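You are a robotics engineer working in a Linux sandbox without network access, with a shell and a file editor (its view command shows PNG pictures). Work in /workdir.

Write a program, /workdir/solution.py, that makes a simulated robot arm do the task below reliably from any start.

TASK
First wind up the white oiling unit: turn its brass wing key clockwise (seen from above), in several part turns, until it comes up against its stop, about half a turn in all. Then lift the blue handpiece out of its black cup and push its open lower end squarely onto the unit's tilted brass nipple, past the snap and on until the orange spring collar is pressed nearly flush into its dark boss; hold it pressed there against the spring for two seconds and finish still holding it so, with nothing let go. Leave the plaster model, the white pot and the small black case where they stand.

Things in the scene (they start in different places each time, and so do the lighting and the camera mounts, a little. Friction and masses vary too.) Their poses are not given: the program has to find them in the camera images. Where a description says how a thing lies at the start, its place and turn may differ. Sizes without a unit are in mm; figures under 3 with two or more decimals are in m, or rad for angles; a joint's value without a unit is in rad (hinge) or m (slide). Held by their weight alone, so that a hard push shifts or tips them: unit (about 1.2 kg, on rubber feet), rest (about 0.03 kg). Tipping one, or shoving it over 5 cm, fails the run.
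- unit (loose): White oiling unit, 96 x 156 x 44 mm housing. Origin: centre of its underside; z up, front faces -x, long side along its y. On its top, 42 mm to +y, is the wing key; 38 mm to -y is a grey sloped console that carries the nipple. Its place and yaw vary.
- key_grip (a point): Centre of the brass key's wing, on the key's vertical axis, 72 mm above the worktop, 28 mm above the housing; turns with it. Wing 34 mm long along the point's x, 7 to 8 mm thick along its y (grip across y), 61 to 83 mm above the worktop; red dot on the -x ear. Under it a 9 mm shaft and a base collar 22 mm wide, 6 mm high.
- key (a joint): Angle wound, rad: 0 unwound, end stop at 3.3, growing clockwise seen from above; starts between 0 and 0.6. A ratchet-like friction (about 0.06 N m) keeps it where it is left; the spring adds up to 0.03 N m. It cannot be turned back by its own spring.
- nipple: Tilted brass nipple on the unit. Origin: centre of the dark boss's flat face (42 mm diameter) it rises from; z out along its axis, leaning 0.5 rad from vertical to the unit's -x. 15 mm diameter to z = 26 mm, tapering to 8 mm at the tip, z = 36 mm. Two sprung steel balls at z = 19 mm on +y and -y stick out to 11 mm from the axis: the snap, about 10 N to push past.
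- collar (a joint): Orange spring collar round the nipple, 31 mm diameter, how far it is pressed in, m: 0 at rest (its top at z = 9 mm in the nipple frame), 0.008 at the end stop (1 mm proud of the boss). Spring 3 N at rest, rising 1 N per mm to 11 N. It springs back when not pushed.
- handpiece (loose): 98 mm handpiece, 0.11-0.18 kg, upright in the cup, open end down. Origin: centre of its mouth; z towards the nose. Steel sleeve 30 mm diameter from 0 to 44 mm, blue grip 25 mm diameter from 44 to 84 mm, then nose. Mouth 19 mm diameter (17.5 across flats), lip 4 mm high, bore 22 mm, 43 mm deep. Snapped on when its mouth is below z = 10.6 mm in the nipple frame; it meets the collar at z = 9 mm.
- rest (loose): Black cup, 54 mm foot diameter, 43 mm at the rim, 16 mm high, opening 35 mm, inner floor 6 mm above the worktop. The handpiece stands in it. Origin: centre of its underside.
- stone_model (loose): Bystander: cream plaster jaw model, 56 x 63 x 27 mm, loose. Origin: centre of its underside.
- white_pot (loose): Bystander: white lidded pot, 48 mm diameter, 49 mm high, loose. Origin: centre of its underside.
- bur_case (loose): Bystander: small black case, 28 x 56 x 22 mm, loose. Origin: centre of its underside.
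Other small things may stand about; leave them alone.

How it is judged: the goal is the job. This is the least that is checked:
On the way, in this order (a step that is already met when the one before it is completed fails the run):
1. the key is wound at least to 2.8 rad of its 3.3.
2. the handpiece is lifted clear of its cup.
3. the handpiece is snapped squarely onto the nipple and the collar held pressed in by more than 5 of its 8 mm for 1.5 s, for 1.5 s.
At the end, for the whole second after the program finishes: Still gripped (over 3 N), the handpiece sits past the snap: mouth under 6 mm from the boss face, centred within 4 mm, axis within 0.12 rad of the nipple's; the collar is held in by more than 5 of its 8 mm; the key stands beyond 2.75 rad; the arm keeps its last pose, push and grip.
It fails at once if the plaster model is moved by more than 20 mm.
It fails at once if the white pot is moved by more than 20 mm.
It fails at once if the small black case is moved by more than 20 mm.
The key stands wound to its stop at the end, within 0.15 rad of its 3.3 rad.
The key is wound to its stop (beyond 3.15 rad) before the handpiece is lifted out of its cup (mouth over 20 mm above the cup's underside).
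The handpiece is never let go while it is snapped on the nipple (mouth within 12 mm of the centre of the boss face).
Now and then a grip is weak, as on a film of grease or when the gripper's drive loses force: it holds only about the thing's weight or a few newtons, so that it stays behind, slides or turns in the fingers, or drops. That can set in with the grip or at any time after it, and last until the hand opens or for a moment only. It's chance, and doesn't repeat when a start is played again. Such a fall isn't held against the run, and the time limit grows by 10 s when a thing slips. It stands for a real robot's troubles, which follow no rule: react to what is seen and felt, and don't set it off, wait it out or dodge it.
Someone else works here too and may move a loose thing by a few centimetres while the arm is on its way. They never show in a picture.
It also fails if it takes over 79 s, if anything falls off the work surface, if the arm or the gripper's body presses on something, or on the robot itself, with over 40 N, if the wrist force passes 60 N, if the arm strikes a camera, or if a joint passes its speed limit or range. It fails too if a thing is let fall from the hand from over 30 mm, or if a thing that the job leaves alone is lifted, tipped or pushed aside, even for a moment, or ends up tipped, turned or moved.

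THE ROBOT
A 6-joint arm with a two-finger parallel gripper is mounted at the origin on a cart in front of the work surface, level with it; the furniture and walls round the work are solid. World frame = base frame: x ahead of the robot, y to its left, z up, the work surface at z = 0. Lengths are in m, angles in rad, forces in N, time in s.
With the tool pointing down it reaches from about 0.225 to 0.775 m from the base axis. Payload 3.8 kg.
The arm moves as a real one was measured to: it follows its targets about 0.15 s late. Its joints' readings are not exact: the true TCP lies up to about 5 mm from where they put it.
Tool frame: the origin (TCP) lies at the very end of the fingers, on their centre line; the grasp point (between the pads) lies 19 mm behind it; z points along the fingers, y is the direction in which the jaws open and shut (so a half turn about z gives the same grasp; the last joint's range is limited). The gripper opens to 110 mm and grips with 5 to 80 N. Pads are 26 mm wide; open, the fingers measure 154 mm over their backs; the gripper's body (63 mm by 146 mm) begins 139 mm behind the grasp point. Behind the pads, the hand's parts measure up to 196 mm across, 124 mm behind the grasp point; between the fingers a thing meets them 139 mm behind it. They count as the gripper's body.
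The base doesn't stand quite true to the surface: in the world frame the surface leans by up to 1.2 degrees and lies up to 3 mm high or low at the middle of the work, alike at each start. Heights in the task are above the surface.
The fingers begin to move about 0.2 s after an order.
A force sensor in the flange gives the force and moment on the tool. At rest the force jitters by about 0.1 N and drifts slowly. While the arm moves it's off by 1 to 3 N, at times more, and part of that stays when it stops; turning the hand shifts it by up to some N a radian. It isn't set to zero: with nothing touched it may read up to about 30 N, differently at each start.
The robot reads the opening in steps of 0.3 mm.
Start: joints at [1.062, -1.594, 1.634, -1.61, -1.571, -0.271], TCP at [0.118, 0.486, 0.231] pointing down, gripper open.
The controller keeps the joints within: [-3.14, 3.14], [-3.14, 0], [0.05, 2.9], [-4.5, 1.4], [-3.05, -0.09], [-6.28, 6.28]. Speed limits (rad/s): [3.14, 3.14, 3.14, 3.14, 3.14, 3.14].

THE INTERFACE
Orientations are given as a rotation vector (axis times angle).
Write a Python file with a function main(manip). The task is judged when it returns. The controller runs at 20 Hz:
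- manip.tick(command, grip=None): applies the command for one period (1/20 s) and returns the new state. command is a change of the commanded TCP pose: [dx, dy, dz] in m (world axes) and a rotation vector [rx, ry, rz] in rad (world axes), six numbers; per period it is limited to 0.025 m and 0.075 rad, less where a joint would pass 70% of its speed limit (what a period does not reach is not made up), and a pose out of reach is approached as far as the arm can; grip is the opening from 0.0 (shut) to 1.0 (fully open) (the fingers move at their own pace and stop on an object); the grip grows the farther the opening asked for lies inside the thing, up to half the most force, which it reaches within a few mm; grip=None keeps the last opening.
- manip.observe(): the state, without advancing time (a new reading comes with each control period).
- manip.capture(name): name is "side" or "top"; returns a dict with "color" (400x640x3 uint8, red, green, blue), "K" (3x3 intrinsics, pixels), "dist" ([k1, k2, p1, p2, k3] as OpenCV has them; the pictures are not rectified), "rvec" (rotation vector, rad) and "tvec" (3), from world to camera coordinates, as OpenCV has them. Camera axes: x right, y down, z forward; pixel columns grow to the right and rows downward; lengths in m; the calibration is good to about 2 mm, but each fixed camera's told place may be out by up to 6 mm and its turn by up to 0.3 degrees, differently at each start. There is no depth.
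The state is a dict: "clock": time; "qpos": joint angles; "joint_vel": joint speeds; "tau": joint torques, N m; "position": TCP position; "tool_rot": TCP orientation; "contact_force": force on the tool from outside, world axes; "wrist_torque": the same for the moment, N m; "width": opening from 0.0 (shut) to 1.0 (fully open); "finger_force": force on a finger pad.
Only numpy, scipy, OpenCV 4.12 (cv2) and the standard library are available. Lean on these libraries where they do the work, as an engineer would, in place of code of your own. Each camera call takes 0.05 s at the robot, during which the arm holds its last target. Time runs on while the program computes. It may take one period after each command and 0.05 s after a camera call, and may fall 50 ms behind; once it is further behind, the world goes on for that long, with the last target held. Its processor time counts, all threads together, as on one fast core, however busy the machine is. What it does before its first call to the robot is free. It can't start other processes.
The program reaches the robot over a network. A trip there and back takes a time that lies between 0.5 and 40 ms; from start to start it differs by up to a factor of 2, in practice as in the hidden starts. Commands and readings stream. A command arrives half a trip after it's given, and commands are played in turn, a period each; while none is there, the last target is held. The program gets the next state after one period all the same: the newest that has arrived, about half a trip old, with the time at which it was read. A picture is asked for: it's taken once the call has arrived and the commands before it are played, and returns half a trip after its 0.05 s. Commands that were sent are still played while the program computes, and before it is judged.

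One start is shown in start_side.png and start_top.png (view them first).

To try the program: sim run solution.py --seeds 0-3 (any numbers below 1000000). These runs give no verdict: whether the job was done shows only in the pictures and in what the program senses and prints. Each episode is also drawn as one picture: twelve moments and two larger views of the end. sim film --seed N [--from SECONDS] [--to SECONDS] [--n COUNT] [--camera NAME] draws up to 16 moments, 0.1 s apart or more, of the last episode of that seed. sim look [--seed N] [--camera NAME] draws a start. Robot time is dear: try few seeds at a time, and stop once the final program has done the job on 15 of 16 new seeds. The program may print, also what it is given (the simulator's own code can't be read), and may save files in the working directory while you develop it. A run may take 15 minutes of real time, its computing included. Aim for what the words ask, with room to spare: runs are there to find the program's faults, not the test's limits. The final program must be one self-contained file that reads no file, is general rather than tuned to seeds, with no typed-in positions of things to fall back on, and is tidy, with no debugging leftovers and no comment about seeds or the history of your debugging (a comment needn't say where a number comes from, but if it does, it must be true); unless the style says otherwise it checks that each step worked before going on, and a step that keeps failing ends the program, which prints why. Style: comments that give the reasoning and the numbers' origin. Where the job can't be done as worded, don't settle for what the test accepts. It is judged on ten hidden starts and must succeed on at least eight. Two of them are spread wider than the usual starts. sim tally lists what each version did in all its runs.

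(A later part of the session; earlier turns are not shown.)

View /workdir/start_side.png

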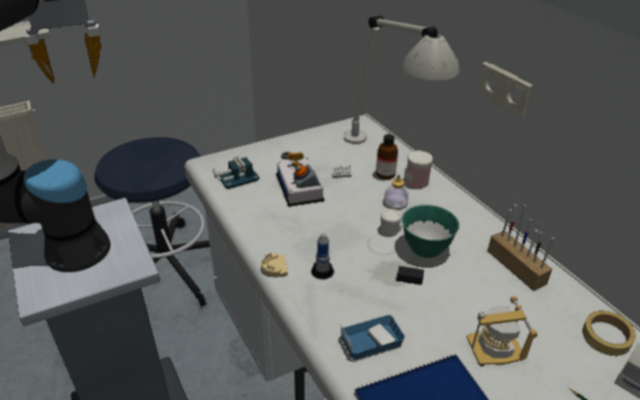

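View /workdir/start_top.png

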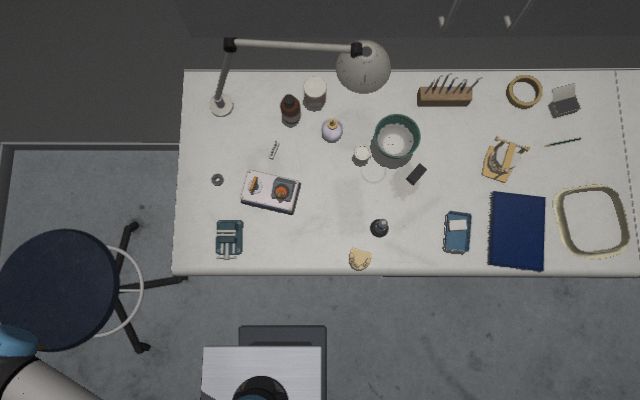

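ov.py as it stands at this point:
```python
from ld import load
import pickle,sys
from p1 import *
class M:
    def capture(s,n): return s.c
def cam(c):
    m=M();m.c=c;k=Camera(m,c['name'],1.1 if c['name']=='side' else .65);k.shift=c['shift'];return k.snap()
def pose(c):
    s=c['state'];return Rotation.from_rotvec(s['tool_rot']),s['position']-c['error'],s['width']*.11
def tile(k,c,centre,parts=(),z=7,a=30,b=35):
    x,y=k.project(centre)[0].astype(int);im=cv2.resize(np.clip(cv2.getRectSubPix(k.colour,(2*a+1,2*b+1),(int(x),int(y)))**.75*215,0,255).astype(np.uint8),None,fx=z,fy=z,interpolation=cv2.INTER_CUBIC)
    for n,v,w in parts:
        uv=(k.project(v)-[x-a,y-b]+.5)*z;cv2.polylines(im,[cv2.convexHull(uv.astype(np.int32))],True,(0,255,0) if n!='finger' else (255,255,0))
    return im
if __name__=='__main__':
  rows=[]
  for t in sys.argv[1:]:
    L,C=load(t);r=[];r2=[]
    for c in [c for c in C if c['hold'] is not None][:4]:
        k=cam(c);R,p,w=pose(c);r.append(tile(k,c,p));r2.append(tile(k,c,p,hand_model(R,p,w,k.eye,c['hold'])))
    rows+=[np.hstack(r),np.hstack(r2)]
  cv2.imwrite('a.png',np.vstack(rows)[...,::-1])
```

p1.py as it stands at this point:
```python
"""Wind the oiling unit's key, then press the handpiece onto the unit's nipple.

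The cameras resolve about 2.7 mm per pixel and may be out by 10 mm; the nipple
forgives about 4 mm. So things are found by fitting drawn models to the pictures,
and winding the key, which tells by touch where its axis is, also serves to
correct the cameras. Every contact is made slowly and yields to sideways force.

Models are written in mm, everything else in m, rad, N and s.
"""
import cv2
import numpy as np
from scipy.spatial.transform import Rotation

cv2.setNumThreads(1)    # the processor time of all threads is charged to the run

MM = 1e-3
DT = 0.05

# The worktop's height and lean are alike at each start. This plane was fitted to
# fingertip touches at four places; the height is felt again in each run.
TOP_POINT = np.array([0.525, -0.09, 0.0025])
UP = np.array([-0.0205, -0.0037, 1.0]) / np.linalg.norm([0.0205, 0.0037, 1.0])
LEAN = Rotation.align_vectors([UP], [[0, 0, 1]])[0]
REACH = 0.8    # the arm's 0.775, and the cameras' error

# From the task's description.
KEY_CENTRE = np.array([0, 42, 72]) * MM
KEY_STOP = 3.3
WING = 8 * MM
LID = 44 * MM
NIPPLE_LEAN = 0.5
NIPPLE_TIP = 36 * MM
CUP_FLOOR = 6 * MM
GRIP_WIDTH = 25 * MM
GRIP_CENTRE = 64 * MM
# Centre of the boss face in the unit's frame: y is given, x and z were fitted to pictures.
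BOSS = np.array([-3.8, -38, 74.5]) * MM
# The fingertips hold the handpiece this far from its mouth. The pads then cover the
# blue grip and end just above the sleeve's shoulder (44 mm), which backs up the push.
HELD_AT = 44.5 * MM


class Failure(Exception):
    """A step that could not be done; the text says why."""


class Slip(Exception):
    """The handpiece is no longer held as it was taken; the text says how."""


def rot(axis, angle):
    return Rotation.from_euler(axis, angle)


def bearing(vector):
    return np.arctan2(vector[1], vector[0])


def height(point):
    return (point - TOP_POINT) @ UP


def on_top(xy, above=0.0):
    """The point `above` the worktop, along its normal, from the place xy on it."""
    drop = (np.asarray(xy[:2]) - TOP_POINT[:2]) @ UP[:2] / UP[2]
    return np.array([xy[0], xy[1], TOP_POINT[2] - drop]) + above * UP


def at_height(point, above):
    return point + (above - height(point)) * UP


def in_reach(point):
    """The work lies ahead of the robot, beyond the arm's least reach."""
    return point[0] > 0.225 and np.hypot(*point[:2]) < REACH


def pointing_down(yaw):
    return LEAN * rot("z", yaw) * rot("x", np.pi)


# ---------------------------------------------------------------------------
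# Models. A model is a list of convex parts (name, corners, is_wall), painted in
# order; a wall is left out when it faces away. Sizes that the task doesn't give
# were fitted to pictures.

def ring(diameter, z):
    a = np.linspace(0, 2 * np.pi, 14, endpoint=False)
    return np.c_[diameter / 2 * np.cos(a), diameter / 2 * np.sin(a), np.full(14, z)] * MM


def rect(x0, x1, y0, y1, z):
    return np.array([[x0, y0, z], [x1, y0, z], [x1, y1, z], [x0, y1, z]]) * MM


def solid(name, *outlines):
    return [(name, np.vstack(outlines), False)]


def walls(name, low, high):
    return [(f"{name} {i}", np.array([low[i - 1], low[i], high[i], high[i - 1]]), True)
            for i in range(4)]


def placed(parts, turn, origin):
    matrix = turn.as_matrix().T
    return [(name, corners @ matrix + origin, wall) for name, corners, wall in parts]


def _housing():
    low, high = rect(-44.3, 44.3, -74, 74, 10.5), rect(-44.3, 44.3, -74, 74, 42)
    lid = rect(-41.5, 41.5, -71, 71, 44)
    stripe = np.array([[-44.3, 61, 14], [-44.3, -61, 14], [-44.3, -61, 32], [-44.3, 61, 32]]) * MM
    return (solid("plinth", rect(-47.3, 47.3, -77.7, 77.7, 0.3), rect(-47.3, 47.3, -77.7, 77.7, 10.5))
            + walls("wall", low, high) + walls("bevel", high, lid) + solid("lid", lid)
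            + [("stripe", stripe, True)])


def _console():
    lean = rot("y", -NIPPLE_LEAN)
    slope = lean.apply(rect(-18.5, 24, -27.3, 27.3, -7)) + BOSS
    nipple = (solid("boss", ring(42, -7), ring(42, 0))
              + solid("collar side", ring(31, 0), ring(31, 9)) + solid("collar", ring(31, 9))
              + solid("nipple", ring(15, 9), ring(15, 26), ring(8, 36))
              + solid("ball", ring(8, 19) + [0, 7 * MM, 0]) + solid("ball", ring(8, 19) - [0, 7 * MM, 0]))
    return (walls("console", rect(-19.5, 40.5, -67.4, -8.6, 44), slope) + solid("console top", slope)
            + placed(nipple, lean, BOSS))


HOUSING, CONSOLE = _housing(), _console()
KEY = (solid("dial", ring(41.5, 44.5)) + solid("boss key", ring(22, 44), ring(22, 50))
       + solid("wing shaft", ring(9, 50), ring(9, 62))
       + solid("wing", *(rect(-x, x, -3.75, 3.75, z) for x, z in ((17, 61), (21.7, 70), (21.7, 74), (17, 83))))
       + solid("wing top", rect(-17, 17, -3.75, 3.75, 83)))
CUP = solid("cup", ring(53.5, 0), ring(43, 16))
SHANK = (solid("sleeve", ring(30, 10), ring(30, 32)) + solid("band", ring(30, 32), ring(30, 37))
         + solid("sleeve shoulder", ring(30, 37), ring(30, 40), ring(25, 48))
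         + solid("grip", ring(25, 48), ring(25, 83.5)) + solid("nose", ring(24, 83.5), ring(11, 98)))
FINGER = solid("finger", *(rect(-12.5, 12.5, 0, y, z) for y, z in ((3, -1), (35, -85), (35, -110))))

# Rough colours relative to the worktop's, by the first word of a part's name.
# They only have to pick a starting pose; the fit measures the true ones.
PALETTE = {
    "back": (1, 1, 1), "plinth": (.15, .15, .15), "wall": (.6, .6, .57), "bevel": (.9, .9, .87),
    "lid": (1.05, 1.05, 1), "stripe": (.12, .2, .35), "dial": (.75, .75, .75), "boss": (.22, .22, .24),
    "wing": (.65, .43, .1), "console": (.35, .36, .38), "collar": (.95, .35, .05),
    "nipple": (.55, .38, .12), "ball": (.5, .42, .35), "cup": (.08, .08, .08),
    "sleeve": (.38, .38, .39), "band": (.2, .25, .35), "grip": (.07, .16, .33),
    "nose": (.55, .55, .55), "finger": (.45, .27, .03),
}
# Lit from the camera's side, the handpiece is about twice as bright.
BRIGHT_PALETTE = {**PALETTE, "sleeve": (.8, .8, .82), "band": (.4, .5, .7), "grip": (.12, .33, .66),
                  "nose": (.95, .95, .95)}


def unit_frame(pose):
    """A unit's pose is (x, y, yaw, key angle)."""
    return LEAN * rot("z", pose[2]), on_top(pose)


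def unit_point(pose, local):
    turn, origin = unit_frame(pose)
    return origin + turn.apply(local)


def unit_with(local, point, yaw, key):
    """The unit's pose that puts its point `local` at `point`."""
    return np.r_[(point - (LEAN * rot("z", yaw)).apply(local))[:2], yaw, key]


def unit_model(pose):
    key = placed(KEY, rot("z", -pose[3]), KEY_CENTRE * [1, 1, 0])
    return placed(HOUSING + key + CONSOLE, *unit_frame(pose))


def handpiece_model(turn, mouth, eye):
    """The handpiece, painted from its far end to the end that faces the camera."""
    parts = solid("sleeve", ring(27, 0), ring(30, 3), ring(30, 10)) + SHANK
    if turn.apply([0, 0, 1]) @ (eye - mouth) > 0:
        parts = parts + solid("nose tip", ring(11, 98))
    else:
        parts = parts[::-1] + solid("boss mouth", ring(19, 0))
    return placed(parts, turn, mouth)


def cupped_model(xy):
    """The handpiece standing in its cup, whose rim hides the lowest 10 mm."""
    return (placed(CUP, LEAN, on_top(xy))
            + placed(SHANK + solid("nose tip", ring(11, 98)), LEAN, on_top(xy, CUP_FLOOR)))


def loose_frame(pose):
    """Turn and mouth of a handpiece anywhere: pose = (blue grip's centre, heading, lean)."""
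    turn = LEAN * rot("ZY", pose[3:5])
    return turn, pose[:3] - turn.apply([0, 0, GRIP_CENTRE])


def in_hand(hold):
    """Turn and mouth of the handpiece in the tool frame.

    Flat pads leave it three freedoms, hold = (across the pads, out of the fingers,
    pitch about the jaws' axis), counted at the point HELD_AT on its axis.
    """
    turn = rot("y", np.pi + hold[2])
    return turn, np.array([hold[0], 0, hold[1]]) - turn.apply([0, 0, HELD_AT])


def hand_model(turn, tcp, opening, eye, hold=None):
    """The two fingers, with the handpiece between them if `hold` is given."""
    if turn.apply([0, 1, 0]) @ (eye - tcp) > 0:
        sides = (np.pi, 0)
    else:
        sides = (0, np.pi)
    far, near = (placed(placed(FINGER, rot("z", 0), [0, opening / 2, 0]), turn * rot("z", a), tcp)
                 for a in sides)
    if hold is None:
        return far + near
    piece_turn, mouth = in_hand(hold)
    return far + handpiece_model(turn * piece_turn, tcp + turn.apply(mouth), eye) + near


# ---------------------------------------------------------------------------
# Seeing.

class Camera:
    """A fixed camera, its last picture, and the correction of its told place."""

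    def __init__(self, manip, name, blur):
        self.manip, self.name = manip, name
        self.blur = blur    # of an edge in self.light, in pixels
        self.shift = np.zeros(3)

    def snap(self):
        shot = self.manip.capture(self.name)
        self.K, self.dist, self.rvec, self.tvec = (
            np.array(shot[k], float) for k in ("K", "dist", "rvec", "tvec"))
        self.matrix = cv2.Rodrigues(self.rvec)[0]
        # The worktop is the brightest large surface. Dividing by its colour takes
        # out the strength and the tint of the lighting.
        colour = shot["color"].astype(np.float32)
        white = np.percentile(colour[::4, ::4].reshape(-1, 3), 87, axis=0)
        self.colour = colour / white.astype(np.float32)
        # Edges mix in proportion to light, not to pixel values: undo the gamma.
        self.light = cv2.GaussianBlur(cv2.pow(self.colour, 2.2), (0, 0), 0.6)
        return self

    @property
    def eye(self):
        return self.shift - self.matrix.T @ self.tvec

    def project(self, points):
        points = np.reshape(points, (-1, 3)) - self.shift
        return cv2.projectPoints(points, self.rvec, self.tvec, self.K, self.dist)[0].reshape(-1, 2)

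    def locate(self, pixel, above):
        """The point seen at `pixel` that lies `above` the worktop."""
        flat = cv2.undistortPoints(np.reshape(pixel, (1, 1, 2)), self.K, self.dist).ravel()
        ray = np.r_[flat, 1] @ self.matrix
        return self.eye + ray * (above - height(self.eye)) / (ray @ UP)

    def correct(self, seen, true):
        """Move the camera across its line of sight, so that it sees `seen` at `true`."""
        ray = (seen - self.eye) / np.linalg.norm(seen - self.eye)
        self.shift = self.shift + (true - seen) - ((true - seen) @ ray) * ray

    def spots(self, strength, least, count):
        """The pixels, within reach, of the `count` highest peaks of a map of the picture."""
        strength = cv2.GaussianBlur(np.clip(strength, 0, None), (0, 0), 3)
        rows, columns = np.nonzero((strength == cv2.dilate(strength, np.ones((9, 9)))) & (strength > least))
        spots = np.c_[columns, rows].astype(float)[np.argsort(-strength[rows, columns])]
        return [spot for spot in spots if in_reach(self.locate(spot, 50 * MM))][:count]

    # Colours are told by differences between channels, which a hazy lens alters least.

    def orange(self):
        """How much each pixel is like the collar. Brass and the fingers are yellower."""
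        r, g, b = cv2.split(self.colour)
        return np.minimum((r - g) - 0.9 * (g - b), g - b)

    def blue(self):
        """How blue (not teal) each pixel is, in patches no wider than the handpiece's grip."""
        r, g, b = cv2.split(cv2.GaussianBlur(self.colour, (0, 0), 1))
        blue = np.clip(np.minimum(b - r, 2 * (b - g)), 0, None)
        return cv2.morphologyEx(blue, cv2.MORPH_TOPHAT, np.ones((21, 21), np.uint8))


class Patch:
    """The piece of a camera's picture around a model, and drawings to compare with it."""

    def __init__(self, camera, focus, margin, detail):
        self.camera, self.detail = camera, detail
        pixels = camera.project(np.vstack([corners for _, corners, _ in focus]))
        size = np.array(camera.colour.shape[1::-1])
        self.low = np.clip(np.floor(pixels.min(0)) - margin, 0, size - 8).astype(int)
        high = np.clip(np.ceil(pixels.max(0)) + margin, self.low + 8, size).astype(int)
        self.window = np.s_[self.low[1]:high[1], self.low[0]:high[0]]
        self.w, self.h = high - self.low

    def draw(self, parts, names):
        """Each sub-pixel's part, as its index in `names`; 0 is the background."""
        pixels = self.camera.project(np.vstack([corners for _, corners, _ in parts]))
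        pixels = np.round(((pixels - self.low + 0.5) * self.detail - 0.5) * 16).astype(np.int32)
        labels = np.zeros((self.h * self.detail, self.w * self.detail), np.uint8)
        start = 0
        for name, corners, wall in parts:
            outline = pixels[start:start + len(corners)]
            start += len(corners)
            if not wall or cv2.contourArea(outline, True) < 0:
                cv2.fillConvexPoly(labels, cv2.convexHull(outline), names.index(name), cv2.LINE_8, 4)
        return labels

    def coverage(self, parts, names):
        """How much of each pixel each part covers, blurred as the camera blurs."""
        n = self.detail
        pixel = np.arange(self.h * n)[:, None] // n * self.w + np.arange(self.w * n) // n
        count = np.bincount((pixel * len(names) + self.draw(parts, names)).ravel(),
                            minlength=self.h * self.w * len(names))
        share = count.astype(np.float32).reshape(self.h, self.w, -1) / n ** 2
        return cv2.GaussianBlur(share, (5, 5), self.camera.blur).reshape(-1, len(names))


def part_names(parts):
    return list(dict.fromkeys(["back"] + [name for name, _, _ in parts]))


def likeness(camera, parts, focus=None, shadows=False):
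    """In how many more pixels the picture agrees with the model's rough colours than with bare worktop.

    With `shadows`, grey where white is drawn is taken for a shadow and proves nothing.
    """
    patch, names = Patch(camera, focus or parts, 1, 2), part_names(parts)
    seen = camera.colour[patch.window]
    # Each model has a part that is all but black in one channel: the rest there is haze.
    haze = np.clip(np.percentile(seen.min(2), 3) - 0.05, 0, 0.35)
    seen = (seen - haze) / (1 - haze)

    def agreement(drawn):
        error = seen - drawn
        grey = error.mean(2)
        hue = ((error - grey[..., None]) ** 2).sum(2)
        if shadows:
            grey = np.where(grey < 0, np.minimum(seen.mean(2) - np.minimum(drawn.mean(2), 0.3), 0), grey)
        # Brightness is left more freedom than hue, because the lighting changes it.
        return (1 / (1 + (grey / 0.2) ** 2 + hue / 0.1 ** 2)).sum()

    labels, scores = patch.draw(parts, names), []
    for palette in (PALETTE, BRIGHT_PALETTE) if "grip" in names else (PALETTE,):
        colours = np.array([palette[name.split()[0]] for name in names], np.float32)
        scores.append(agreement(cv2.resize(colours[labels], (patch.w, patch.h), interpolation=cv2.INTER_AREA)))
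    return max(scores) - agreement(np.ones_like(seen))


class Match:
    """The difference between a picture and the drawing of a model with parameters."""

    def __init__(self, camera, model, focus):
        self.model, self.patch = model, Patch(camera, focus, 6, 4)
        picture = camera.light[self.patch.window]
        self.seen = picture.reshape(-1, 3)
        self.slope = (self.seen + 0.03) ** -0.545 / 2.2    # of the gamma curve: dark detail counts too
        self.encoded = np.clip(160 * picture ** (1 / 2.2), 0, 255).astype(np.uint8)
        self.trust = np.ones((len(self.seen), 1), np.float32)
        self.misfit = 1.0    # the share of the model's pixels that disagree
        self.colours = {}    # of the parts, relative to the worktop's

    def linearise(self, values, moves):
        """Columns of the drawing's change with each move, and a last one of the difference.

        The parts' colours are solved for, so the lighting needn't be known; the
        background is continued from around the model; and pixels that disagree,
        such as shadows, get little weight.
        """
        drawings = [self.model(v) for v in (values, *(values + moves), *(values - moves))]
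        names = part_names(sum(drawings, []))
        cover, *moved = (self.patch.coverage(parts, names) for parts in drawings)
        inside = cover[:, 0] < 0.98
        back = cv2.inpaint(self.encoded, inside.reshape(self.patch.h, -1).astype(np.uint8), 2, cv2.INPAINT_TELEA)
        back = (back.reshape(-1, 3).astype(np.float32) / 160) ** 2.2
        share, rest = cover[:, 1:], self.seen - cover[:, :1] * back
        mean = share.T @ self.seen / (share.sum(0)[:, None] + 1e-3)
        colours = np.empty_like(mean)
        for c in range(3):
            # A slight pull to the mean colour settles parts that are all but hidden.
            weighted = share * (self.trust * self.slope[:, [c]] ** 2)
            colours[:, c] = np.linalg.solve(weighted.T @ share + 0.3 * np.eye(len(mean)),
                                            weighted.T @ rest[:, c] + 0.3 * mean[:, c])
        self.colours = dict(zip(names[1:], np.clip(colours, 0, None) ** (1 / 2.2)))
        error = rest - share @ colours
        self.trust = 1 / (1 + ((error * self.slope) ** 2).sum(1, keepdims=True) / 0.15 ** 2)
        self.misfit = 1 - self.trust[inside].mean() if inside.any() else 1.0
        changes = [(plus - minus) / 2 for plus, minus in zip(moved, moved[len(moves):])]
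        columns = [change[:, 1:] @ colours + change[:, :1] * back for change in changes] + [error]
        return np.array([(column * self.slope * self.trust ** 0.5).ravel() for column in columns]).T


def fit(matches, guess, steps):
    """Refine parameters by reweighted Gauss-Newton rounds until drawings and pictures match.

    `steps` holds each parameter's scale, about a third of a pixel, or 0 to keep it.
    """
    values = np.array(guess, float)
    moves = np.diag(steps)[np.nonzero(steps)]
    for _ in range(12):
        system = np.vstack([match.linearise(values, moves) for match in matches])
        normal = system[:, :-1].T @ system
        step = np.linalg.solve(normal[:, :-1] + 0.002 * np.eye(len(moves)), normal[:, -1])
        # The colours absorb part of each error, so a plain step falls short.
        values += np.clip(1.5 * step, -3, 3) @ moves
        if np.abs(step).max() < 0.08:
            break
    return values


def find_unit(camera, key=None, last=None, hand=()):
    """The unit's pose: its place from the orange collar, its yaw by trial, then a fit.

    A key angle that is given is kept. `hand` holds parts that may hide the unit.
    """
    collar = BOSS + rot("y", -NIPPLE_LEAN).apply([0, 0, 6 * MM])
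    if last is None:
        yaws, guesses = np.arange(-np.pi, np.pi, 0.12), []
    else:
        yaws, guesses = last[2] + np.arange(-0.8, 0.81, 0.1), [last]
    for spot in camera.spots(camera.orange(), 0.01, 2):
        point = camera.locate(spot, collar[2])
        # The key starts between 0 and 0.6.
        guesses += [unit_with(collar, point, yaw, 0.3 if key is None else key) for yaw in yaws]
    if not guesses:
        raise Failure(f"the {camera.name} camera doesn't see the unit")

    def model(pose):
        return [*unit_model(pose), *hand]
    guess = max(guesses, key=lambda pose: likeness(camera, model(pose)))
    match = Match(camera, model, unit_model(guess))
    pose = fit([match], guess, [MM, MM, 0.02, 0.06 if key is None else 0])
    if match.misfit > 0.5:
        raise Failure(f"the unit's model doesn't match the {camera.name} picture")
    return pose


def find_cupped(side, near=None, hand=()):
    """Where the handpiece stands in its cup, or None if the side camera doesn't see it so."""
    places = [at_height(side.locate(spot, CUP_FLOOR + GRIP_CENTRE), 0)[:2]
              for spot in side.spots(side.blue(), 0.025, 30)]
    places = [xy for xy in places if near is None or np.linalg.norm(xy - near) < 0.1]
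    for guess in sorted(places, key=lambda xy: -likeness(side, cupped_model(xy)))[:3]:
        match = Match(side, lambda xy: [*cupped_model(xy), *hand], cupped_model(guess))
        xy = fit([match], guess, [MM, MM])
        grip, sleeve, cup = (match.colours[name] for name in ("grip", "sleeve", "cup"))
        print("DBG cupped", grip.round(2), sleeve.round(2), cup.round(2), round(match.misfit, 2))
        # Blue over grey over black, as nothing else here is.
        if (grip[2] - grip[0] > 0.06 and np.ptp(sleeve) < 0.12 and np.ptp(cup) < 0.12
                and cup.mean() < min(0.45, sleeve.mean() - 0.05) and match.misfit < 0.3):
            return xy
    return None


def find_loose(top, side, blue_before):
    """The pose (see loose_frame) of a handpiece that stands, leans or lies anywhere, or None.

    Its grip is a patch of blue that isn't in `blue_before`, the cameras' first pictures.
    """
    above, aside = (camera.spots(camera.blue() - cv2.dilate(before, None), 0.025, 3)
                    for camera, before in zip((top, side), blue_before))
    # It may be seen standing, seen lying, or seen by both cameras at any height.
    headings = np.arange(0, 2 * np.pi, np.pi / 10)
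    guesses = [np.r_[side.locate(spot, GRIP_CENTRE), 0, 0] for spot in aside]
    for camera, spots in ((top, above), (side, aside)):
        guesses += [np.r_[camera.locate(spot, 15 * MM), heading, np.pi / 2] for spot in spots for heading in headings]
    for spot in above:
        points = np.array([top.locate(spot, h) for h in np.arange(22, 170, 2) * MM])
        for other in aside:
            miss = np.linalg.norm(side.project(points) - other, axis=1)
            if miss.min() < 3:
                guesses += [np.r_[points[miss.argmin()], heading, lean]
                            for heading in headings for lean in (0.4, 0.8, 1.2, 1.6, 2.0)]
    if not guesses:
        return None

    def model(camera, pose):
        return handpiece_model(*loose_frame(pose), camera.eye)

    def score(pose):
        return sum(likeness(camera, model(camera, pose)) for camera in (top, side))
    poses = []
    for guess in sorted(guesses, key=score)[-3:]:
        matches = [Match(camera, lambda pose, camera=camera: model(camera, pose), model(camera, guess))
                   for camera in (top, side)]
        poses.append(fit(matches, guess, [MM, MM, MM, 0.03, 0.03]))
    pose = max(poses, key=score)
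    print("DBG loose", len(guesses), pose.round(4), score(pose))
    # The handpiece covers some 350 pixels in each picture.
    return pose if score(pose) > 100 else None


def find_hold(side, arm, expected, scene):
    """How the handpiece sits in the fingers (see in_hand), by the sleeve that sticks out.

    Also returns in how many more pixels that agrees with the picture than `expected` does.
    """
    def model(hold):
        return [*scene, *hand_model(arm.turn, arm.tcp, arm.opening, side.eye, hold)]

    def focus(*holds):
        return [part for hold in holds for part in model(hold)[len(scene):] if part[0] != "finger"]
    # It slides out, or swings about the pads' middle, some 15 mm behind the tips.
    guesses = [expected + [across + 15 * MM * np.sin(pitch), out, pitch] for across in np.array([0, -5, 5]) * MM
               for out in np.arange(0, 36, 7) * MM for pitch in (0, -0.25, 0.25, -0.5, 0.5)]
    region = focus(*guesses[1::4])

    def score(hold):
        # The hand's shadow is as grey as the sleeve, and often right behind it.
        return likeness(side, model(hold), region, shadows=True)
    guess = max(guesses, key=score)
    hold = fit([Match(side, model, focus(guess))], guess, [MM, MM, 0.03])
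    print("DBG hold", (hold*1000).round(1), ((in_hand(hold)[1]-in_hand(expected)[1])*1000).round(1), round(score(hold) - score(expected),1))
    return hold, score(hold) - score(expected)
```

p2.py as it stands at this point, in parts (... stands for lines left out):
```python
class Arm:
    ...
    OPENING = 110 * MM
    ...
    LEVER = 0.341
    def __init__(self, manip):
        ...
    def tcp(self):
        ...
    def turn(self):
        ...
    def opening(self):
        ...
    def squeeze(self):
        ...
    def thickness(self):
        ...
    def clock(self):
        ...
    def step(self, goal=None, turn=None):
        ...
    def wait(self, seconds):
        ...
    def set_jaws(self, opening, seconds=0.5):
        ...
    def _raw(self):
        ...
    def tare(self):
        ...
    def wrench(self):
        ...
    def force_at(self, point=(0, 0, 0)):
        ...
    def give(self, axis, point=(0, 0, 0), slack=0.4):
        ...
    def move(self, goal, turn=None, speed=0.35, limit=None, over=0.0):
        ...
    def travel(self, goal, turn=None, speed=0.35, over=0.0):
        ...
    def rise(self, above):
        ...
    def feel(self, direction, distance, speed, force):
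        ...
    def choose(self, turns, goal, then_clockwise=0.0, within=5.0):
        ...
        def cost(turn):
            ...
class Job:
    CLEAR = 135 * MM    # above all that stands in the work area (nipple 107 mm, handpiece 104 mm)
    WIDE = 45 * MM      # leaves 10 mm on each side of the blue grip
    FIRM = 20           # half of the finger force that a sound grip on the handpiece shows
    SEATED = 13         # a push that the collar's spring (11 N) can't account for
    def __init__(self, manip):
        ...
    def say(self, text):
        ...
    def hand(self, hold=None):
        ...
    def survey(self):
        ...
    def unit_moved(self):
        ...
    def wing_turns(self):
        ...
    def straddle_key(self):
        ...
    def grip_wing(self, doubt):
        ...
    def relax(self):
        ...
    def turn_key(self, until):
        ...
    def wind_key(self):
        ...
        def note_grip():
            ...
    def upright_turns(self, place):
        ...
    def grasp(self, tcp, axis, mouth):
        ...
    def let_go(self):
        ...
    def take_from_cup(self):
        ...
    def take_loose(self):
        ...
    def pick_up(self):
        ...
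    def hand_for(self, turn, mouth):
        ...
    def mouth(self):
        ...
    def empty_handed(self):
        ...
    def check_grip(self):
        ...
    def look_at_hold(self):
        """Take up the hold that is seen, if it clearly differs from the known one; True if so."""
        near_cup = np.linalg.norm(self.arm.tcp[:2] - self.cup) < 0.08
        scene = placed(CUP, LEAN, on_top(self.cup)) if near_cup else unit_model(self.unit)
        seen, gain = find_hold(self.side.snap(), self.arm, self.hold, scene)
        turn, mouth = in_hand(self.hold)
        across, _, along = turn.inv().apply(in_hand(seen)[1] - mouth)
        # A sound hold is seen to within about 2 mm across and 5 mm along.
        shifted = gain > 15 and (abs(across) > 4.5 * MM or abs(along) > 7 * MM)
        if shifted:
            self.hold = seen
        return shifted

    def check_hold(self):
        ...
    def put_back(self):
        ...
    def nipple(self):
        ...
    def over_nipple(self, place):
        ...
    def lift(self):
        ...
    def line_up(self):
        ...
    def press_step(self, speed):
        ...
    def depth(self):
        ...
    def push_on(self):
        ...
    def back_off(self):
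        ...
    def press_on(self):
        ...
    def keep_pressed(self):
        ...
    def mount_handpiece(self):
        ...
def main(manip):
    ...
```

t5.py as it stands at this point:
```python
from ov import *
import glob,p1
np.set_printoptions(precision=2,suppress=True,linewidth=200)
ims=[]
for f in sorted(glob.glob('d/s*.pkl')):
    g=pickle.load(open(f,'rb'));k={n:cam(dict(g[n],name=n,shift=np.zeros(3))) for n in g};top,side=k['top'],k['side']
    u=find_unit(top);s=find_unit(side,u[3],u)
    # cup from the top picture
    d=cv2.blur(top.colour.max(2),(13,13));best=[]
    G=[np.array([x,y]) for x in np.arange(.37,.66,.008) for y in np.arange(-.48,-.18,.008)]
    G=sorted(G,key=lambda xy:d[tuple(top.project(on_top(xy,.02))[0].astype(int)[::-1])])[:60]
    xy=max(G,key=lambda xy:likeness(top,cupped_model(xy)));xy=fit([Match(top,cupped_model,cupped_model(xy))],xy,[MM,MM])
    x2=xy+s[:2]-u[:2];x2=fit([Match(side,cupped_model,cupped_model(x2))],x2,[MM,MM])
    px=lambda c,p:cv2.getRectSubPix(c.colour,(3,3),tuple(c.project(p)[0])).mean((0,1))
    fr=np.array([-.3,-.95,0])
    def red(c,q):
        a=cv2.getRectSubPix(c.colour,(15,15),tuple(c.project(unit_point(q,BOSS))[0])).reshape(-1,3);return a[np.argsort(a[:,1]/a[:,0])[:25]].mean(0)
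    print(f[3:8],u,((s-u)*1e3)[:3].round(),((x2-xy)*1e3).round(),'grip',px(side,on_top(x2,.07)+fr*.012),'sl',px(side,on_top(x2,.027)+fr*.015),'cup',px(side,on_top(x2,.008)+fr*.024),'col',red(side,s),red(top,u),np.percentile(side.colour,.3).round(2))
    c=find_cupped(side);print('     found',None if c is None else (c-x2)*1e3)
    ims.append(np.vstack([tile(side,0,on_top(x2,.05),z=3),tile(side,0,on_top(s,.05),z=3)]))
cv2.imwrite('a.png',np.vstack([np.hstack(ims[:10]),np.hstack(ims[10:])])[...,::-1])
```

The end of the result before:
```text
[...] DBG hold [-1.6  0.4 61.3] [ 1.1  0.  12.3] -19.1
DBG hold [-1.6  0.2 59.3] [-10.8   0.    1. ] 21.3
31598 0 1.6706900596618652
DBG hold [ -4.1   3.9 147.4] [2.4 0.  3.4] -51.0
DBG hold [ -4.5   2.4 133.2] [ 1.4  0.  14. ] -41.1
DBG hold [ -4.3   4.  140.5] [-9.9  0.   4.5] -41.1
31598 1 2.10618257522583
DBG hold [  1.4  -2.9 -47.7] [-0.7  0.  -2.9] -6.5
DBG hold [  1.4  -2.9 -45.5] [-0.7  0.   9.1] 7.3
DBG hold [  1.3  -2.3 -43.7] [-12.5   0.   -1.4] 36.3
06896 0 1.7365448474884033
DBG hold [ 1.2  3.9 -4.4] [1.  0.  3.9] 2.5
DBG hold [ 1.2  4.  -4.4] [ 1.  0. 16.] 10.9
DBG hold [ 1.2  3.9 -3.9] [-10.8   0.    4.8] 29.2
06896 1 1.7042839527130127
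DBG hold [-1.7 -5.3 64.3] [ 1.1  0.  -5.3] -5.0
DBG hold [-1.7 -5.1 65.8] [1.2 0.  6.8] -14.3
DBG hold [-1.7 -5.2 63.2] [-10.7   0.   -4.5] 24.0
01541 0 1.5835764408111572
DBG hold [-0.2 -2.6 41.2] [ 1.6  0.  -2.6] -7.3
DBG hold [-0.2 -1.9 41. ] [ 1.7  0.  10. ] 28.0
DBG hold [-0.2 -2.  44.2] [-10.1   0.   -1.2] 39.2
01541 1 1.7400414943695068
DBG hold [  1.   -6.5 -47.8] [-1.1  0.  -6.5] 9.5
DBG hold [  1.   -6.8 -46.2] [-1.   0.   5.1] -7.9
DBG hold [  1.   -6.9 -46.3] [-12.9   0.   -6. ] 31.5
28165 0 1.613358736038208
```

```bash
cd /workdir; python3 - <<'E'
s=open('p1.py').read()
s=s.replace("    return max(scores) - agreement(np.ones_like(seen))","    plain = (np.ones_like(seen), np.ones_like(seen) * np.median(seen, axis=(0, 1)))\n    return max(scores) - max(map(agreement, plain))")
s=s.replace('''In how many more pixels the picture agrees with the model's rough colours than with bare worktop.
''','''In how many more pixels the picture agrees with the model's rough colours than with a plain surface.
''')
s=s.replace("if (grip[2] - grip[0] > 0.06 and np.ptp(sleeve) < 0.12 and np.ptp(cup) < 0.12","if ((grip - sleeve) @ [-1, 0, 1] > 0.06 and np.ptp(sleeve) < 0.12 and np.ptp(cup) < 0.12")
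s=s.replace("side.blue(), 0.025, 30)","side.blue(), 0.025, 60)")
open('p1.py','w').write(s)
s=open('p2.py').read()
s=s.replace("gain > 15 and (abs(across) > 4.5 * MM or abs(along) > 7 * MM)","gain > 8 and (abs(across) > 4.5 * MM or abs(along) > 9 * MM)").replace("2 mm across and 5 mm along","2.5 mm across and 7 mm along")
open('p2.py','w').write(s)
s=open('t5.py').read()
s=s.replace("c=find_cupped(side);","c=find_cupped(side);sp=side.spots(side.blue(),.025,999);pl=[at_height(side.locate(a,.07),0)[:2] for a in sp];sc=np.array([likeness(side,cupped_model(a)) for a in pl]);print('DBG',len(sp),sc.argmax(),np.sort(sc)[::-1][:3]);")
open('t5.py','w').write(s)
E
export OMP_NUM_THREADS=1 OPENBLAS_NUM_THREADS=1; python3 t5.py | cut -c1-80 | grep -E "DBG|found" | paste - - -
```

```text
DBG cupped [0.24 0.28 0.36] [0.44 0.42 0.45] [0.24 0.23 0.23] 0.06	DBG 20 4 [281.04  30.4   -8.81]	     found [-0.03 -0.08]
Traceback (most recent call last):
  File "/workdir/t5.py", line 7, in <module>
    u=find_unit(top);s=find_unit(side,u[3],u)
  File "/workdir/p1.py", line 438, in find_unit
    raise Failure(f"the unit's model doesn't match the {camera.name} picture")
p1.Failure: the unit's model doesn't match the top picture
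```

```bash
cd /workdir; python3 - <<'E'
s=open('p1.py').read()
s=s.replace("    plain = (np.ones_like(seen), np.ones_like(seen) * np.median(seen, axis=(0, 1)))\n    return max(scores) - max(map(agreement, plain))",
"    plain = [np.ones_like(seen)] + [np.ones_like(seen) * np.median(seen, axis=(0, 1))] * alone\n    return max(scores) - max(map(agreement, plain))")
s=s.replace("focus=None, shadows=False):","focus=None, shadows=False, alone=False):")
s=s.replace('''than with a plain surface.

''','''than with bare worktop.

    With `alone`, it must also beat any other plain surface, such as the floor or a notebook.
''')
s=s.replace("-likeness(side, cupped_model(xy))","-likeness(side, cupped_model(xy), alone=True)").replace("likeness(camera, model(camera, pose)) for","likeness(camera, model(camera, pose), alone=True) for")
s=s.replace('''    guess = max(guesses, key=lambda pose: likeness(camera, model(pose)))
    match = Match(camera, model, unit_model(guess))
    pose = fit([match], guess, [MM, MM, 0.02, 0.06 if key is None else 0])
    if match.misfit > 0.5:
        raise Failure(f"the unit's model doesn't match the {camera.name} picture")
    return pose
''','''    guesses.sort(key=lambda pose: -likeness(camera, model(pose)))
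    for _ in range(4):
        match = Match(camera, model, unit_model(guesses[0]))
        pose = fit([match], guesses[0], [MM, MM, 0.02, 0.06 if key is None else 0])
        print("DBG misfit", camera.name, round(match.misfit,2), (pose-guesses[0]).round(3))
        if match.misfit < 0.4:
            return pose
        guesses = [guess for guess in guesses if abs(guess[2] - guesses[0][2]) > 0.25]
        if not guesses:
            break
    raise Failure(f"the unit's model doesn't match the {camera.name} picture")
''')
open('p1.py','w').write(s)
E
sed -i 's/likeness(side,cupped_model(a))/likeness(side,cupped_model(a),alone=True)/' t5.py
export OMP_NUM_THREADS=1 OPENBLAS_NUM_THREADS=1; python3 t5.py | cut -c1-60 | grep -E "DBG|found"| grep -v cupped | sed 's/DBG//g' | tr '\n' ' ' | sed 's/found [^]]*]/&\n/g' | tr -s ' '
```

```text
 misfit top 0.14 [-0. -0. -0.13 0.02] misfit side 0.1 [ 0. -0.01 -0.01 0. ] 20 4 [281.04 30.4 -8.81] found [-0.03 -0.08]
 misfit top 0.12 [-0. 0. -0.15 0.12] misfit side 0.13 [-0. 0. 0. 0.] 19 3 [274.11 29.12 18.76] found [0.01 0. ]
 misfit top 0.12 [-0.01 0. -0.06 0.05] misfit side 0.14 [-0.01 -0.01 -0. 0. ] 23 3 [269.05 49.8 13.59] found [-0.01 -0.03]
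 misfit top 0.11 [-0.01 -0. -0.04 0.27] misfit side 0.14 [-0. 0.01 -0.11 0. ] 16 3 [304.05 7.24 -29.5 ] found [-0.02 0.01]
 misfit top 0.14 [-0.01 -0. -0.09 -0.2 ] misfit side 0.13 [-0.01 0. -0.01 0. ] 19 5 [275.64 75.69 -19.21] found [-0.02 -0. ]
 misfit top 0.17 [-0.01 0. -0.1 0.06] misfit side 0.09 [-0. 0. 0. 0.] 16 1 [301.13 3.73 -9.69] found [ 0. -0.04]
 misfit top 0.16 [-0. -0. -0.09 -0.26] misfit side 0.13 [-0. -0.01 0. 0. ] 12 2 [ 312.26 6.39 -116.75] found [0.01 0.06]
 misfit top 0.14 [-0. -0. -0.11 -0. ] misfit side 0.1 [-0. 0. -0. 0.] 19 3 [261.49 37.99 1. ] found [-0.03 -0.02]
 misfit top 0.12 [-0. -0. -0.06 -0.13] misfit side 0.12 [-0.01 -0. 0. 0. ] 18 5 [244.44 32.07 7.74] found [0. 0.]
 misfit top 0.15 [-0. 0. -0.16 0.17] misfit side 0.15 [-0. 0.01 -0.01 0. ] 18 3 [275.95 -18.01 -28.79] found [-0.03 -0.06]
 misfit top 0.2 [-0.01 0. -0.09 0.1 ] misfit side 0.15 [-0.01 -0. -0.09 0. ] 16 3 [287.91 15.39 -33.86] found [0.01 0. ]
 misfit top 0.14 [-0. 0. -0.13 -0.26] misfit side 0.11 [-0. 0. -0. 0.] 16 2 [285.59 9.91 -47.3 ] found [-0. 0.02]
 misfit top 0.19 [-0.01 -0. -0.09 0.25] misfit side 0.15 [ 0. -0. -0. 0.] 23 2 [258.79 -9.82 -17.65] found [0.05 0.06]
 misfit top 0.12 [-0.01 0. -0.09 -0.22] misfit side 0.13 [-0. 0. -0.1 0. ] 16 2 [208.78 7.26 -47.52] found [-0.01 -0.02]
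 misfit top 0.17 [-0.01 -0. -0.04 -0.28] misfit side 0.14 [-0. 0.01 -0.01 0. ] 17 1 [266.81 9.21 1.6 ] found [-0.01 -0.03]
 misfit top 0.37 [-0.01 -0. 0.01 -0.37] misfit side 0.33 [ 0.01 -0. -0.01 0. ] 15 2 [395.34 12.66 -1.81] found [-149.15 -9.61]
 misfit top 0.32 [-0. 0. -0.08 -0.25] misfit side 0.12 [ 0. -0. -0. 0.] 19 0 [ 82.33 31.17 -33.93] found [0.02 0.02]
 misfit top 0.12 [-0.01 -0. -0.09 0.14] misfit side 0.12 [ 0. -0.01 0. 0. ] 19 4 [240.93 46.8 34.46] found [-0.01 -0.05]
 misfit top 0.17 [-0.01 -0. -0.07 -0.17] misfit side 0.24 [-0. -0.01 -0. 0. ] 15 2 [211.94 7.4 -31.04] found [-0.01 -0.08]
 misfit top 0.28 [-0. -0. -0.09 0.18] misfit side 0.21 [-0. 0. -0.09 0. ] 18 1 [347.08 105.88 70.9 ] found [-0.01 -0. ]
```

```bash
cd /workdir; cat > t6.py <<'E'
from ov import *
np.set_printoptions(precision=4,suppress=True,linewidth=200)
r=[]
for t in ('49092','67897'):
  g=pickle.load(open(f'd/s{t}.pkl','rb'));k={n:cam(dict(g[n],name=n,shift=np.zeros(3))) for n in g};top,side=k['top'],k['side']
  u=find_unit(top);s=find_unit(side,u[3],u);print(u,s)
  for c,q in((top,u),(side,s)): r.append(tile(c,0,on_top(q,.04),[p for p in unit_model(q) if p[0] in('lid','wing','collar','console top','plinth')],z=5,a=45,b=45))
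cv2.imwrite('a.png',np.hstack(r)[...,::-1])
E
python3 t6.py
```

View /workdir/a.png

```text
DBG misfit top 0.37 [-0.004 -0.003  0.008 -0.372]
DBG misfit side 0.33 [ 0.007 -0.002 -0.007  0.   ]
[ 0.3692 -0.1736  1.5468 -0.072 ] [ 0.3764 -0.1757  1.5398 -0.072 ]
DBG misfit top 0.32 [-0.004  0.001 -0.076 -0.248]
DBG misfit side 0.12 [ 0.    -0.002 -0.     0.   ]
[ 0.5044 -0.1439  0.1428  0.0521] [ 0.5047 -0.1459  0.1425  0.0521]
```

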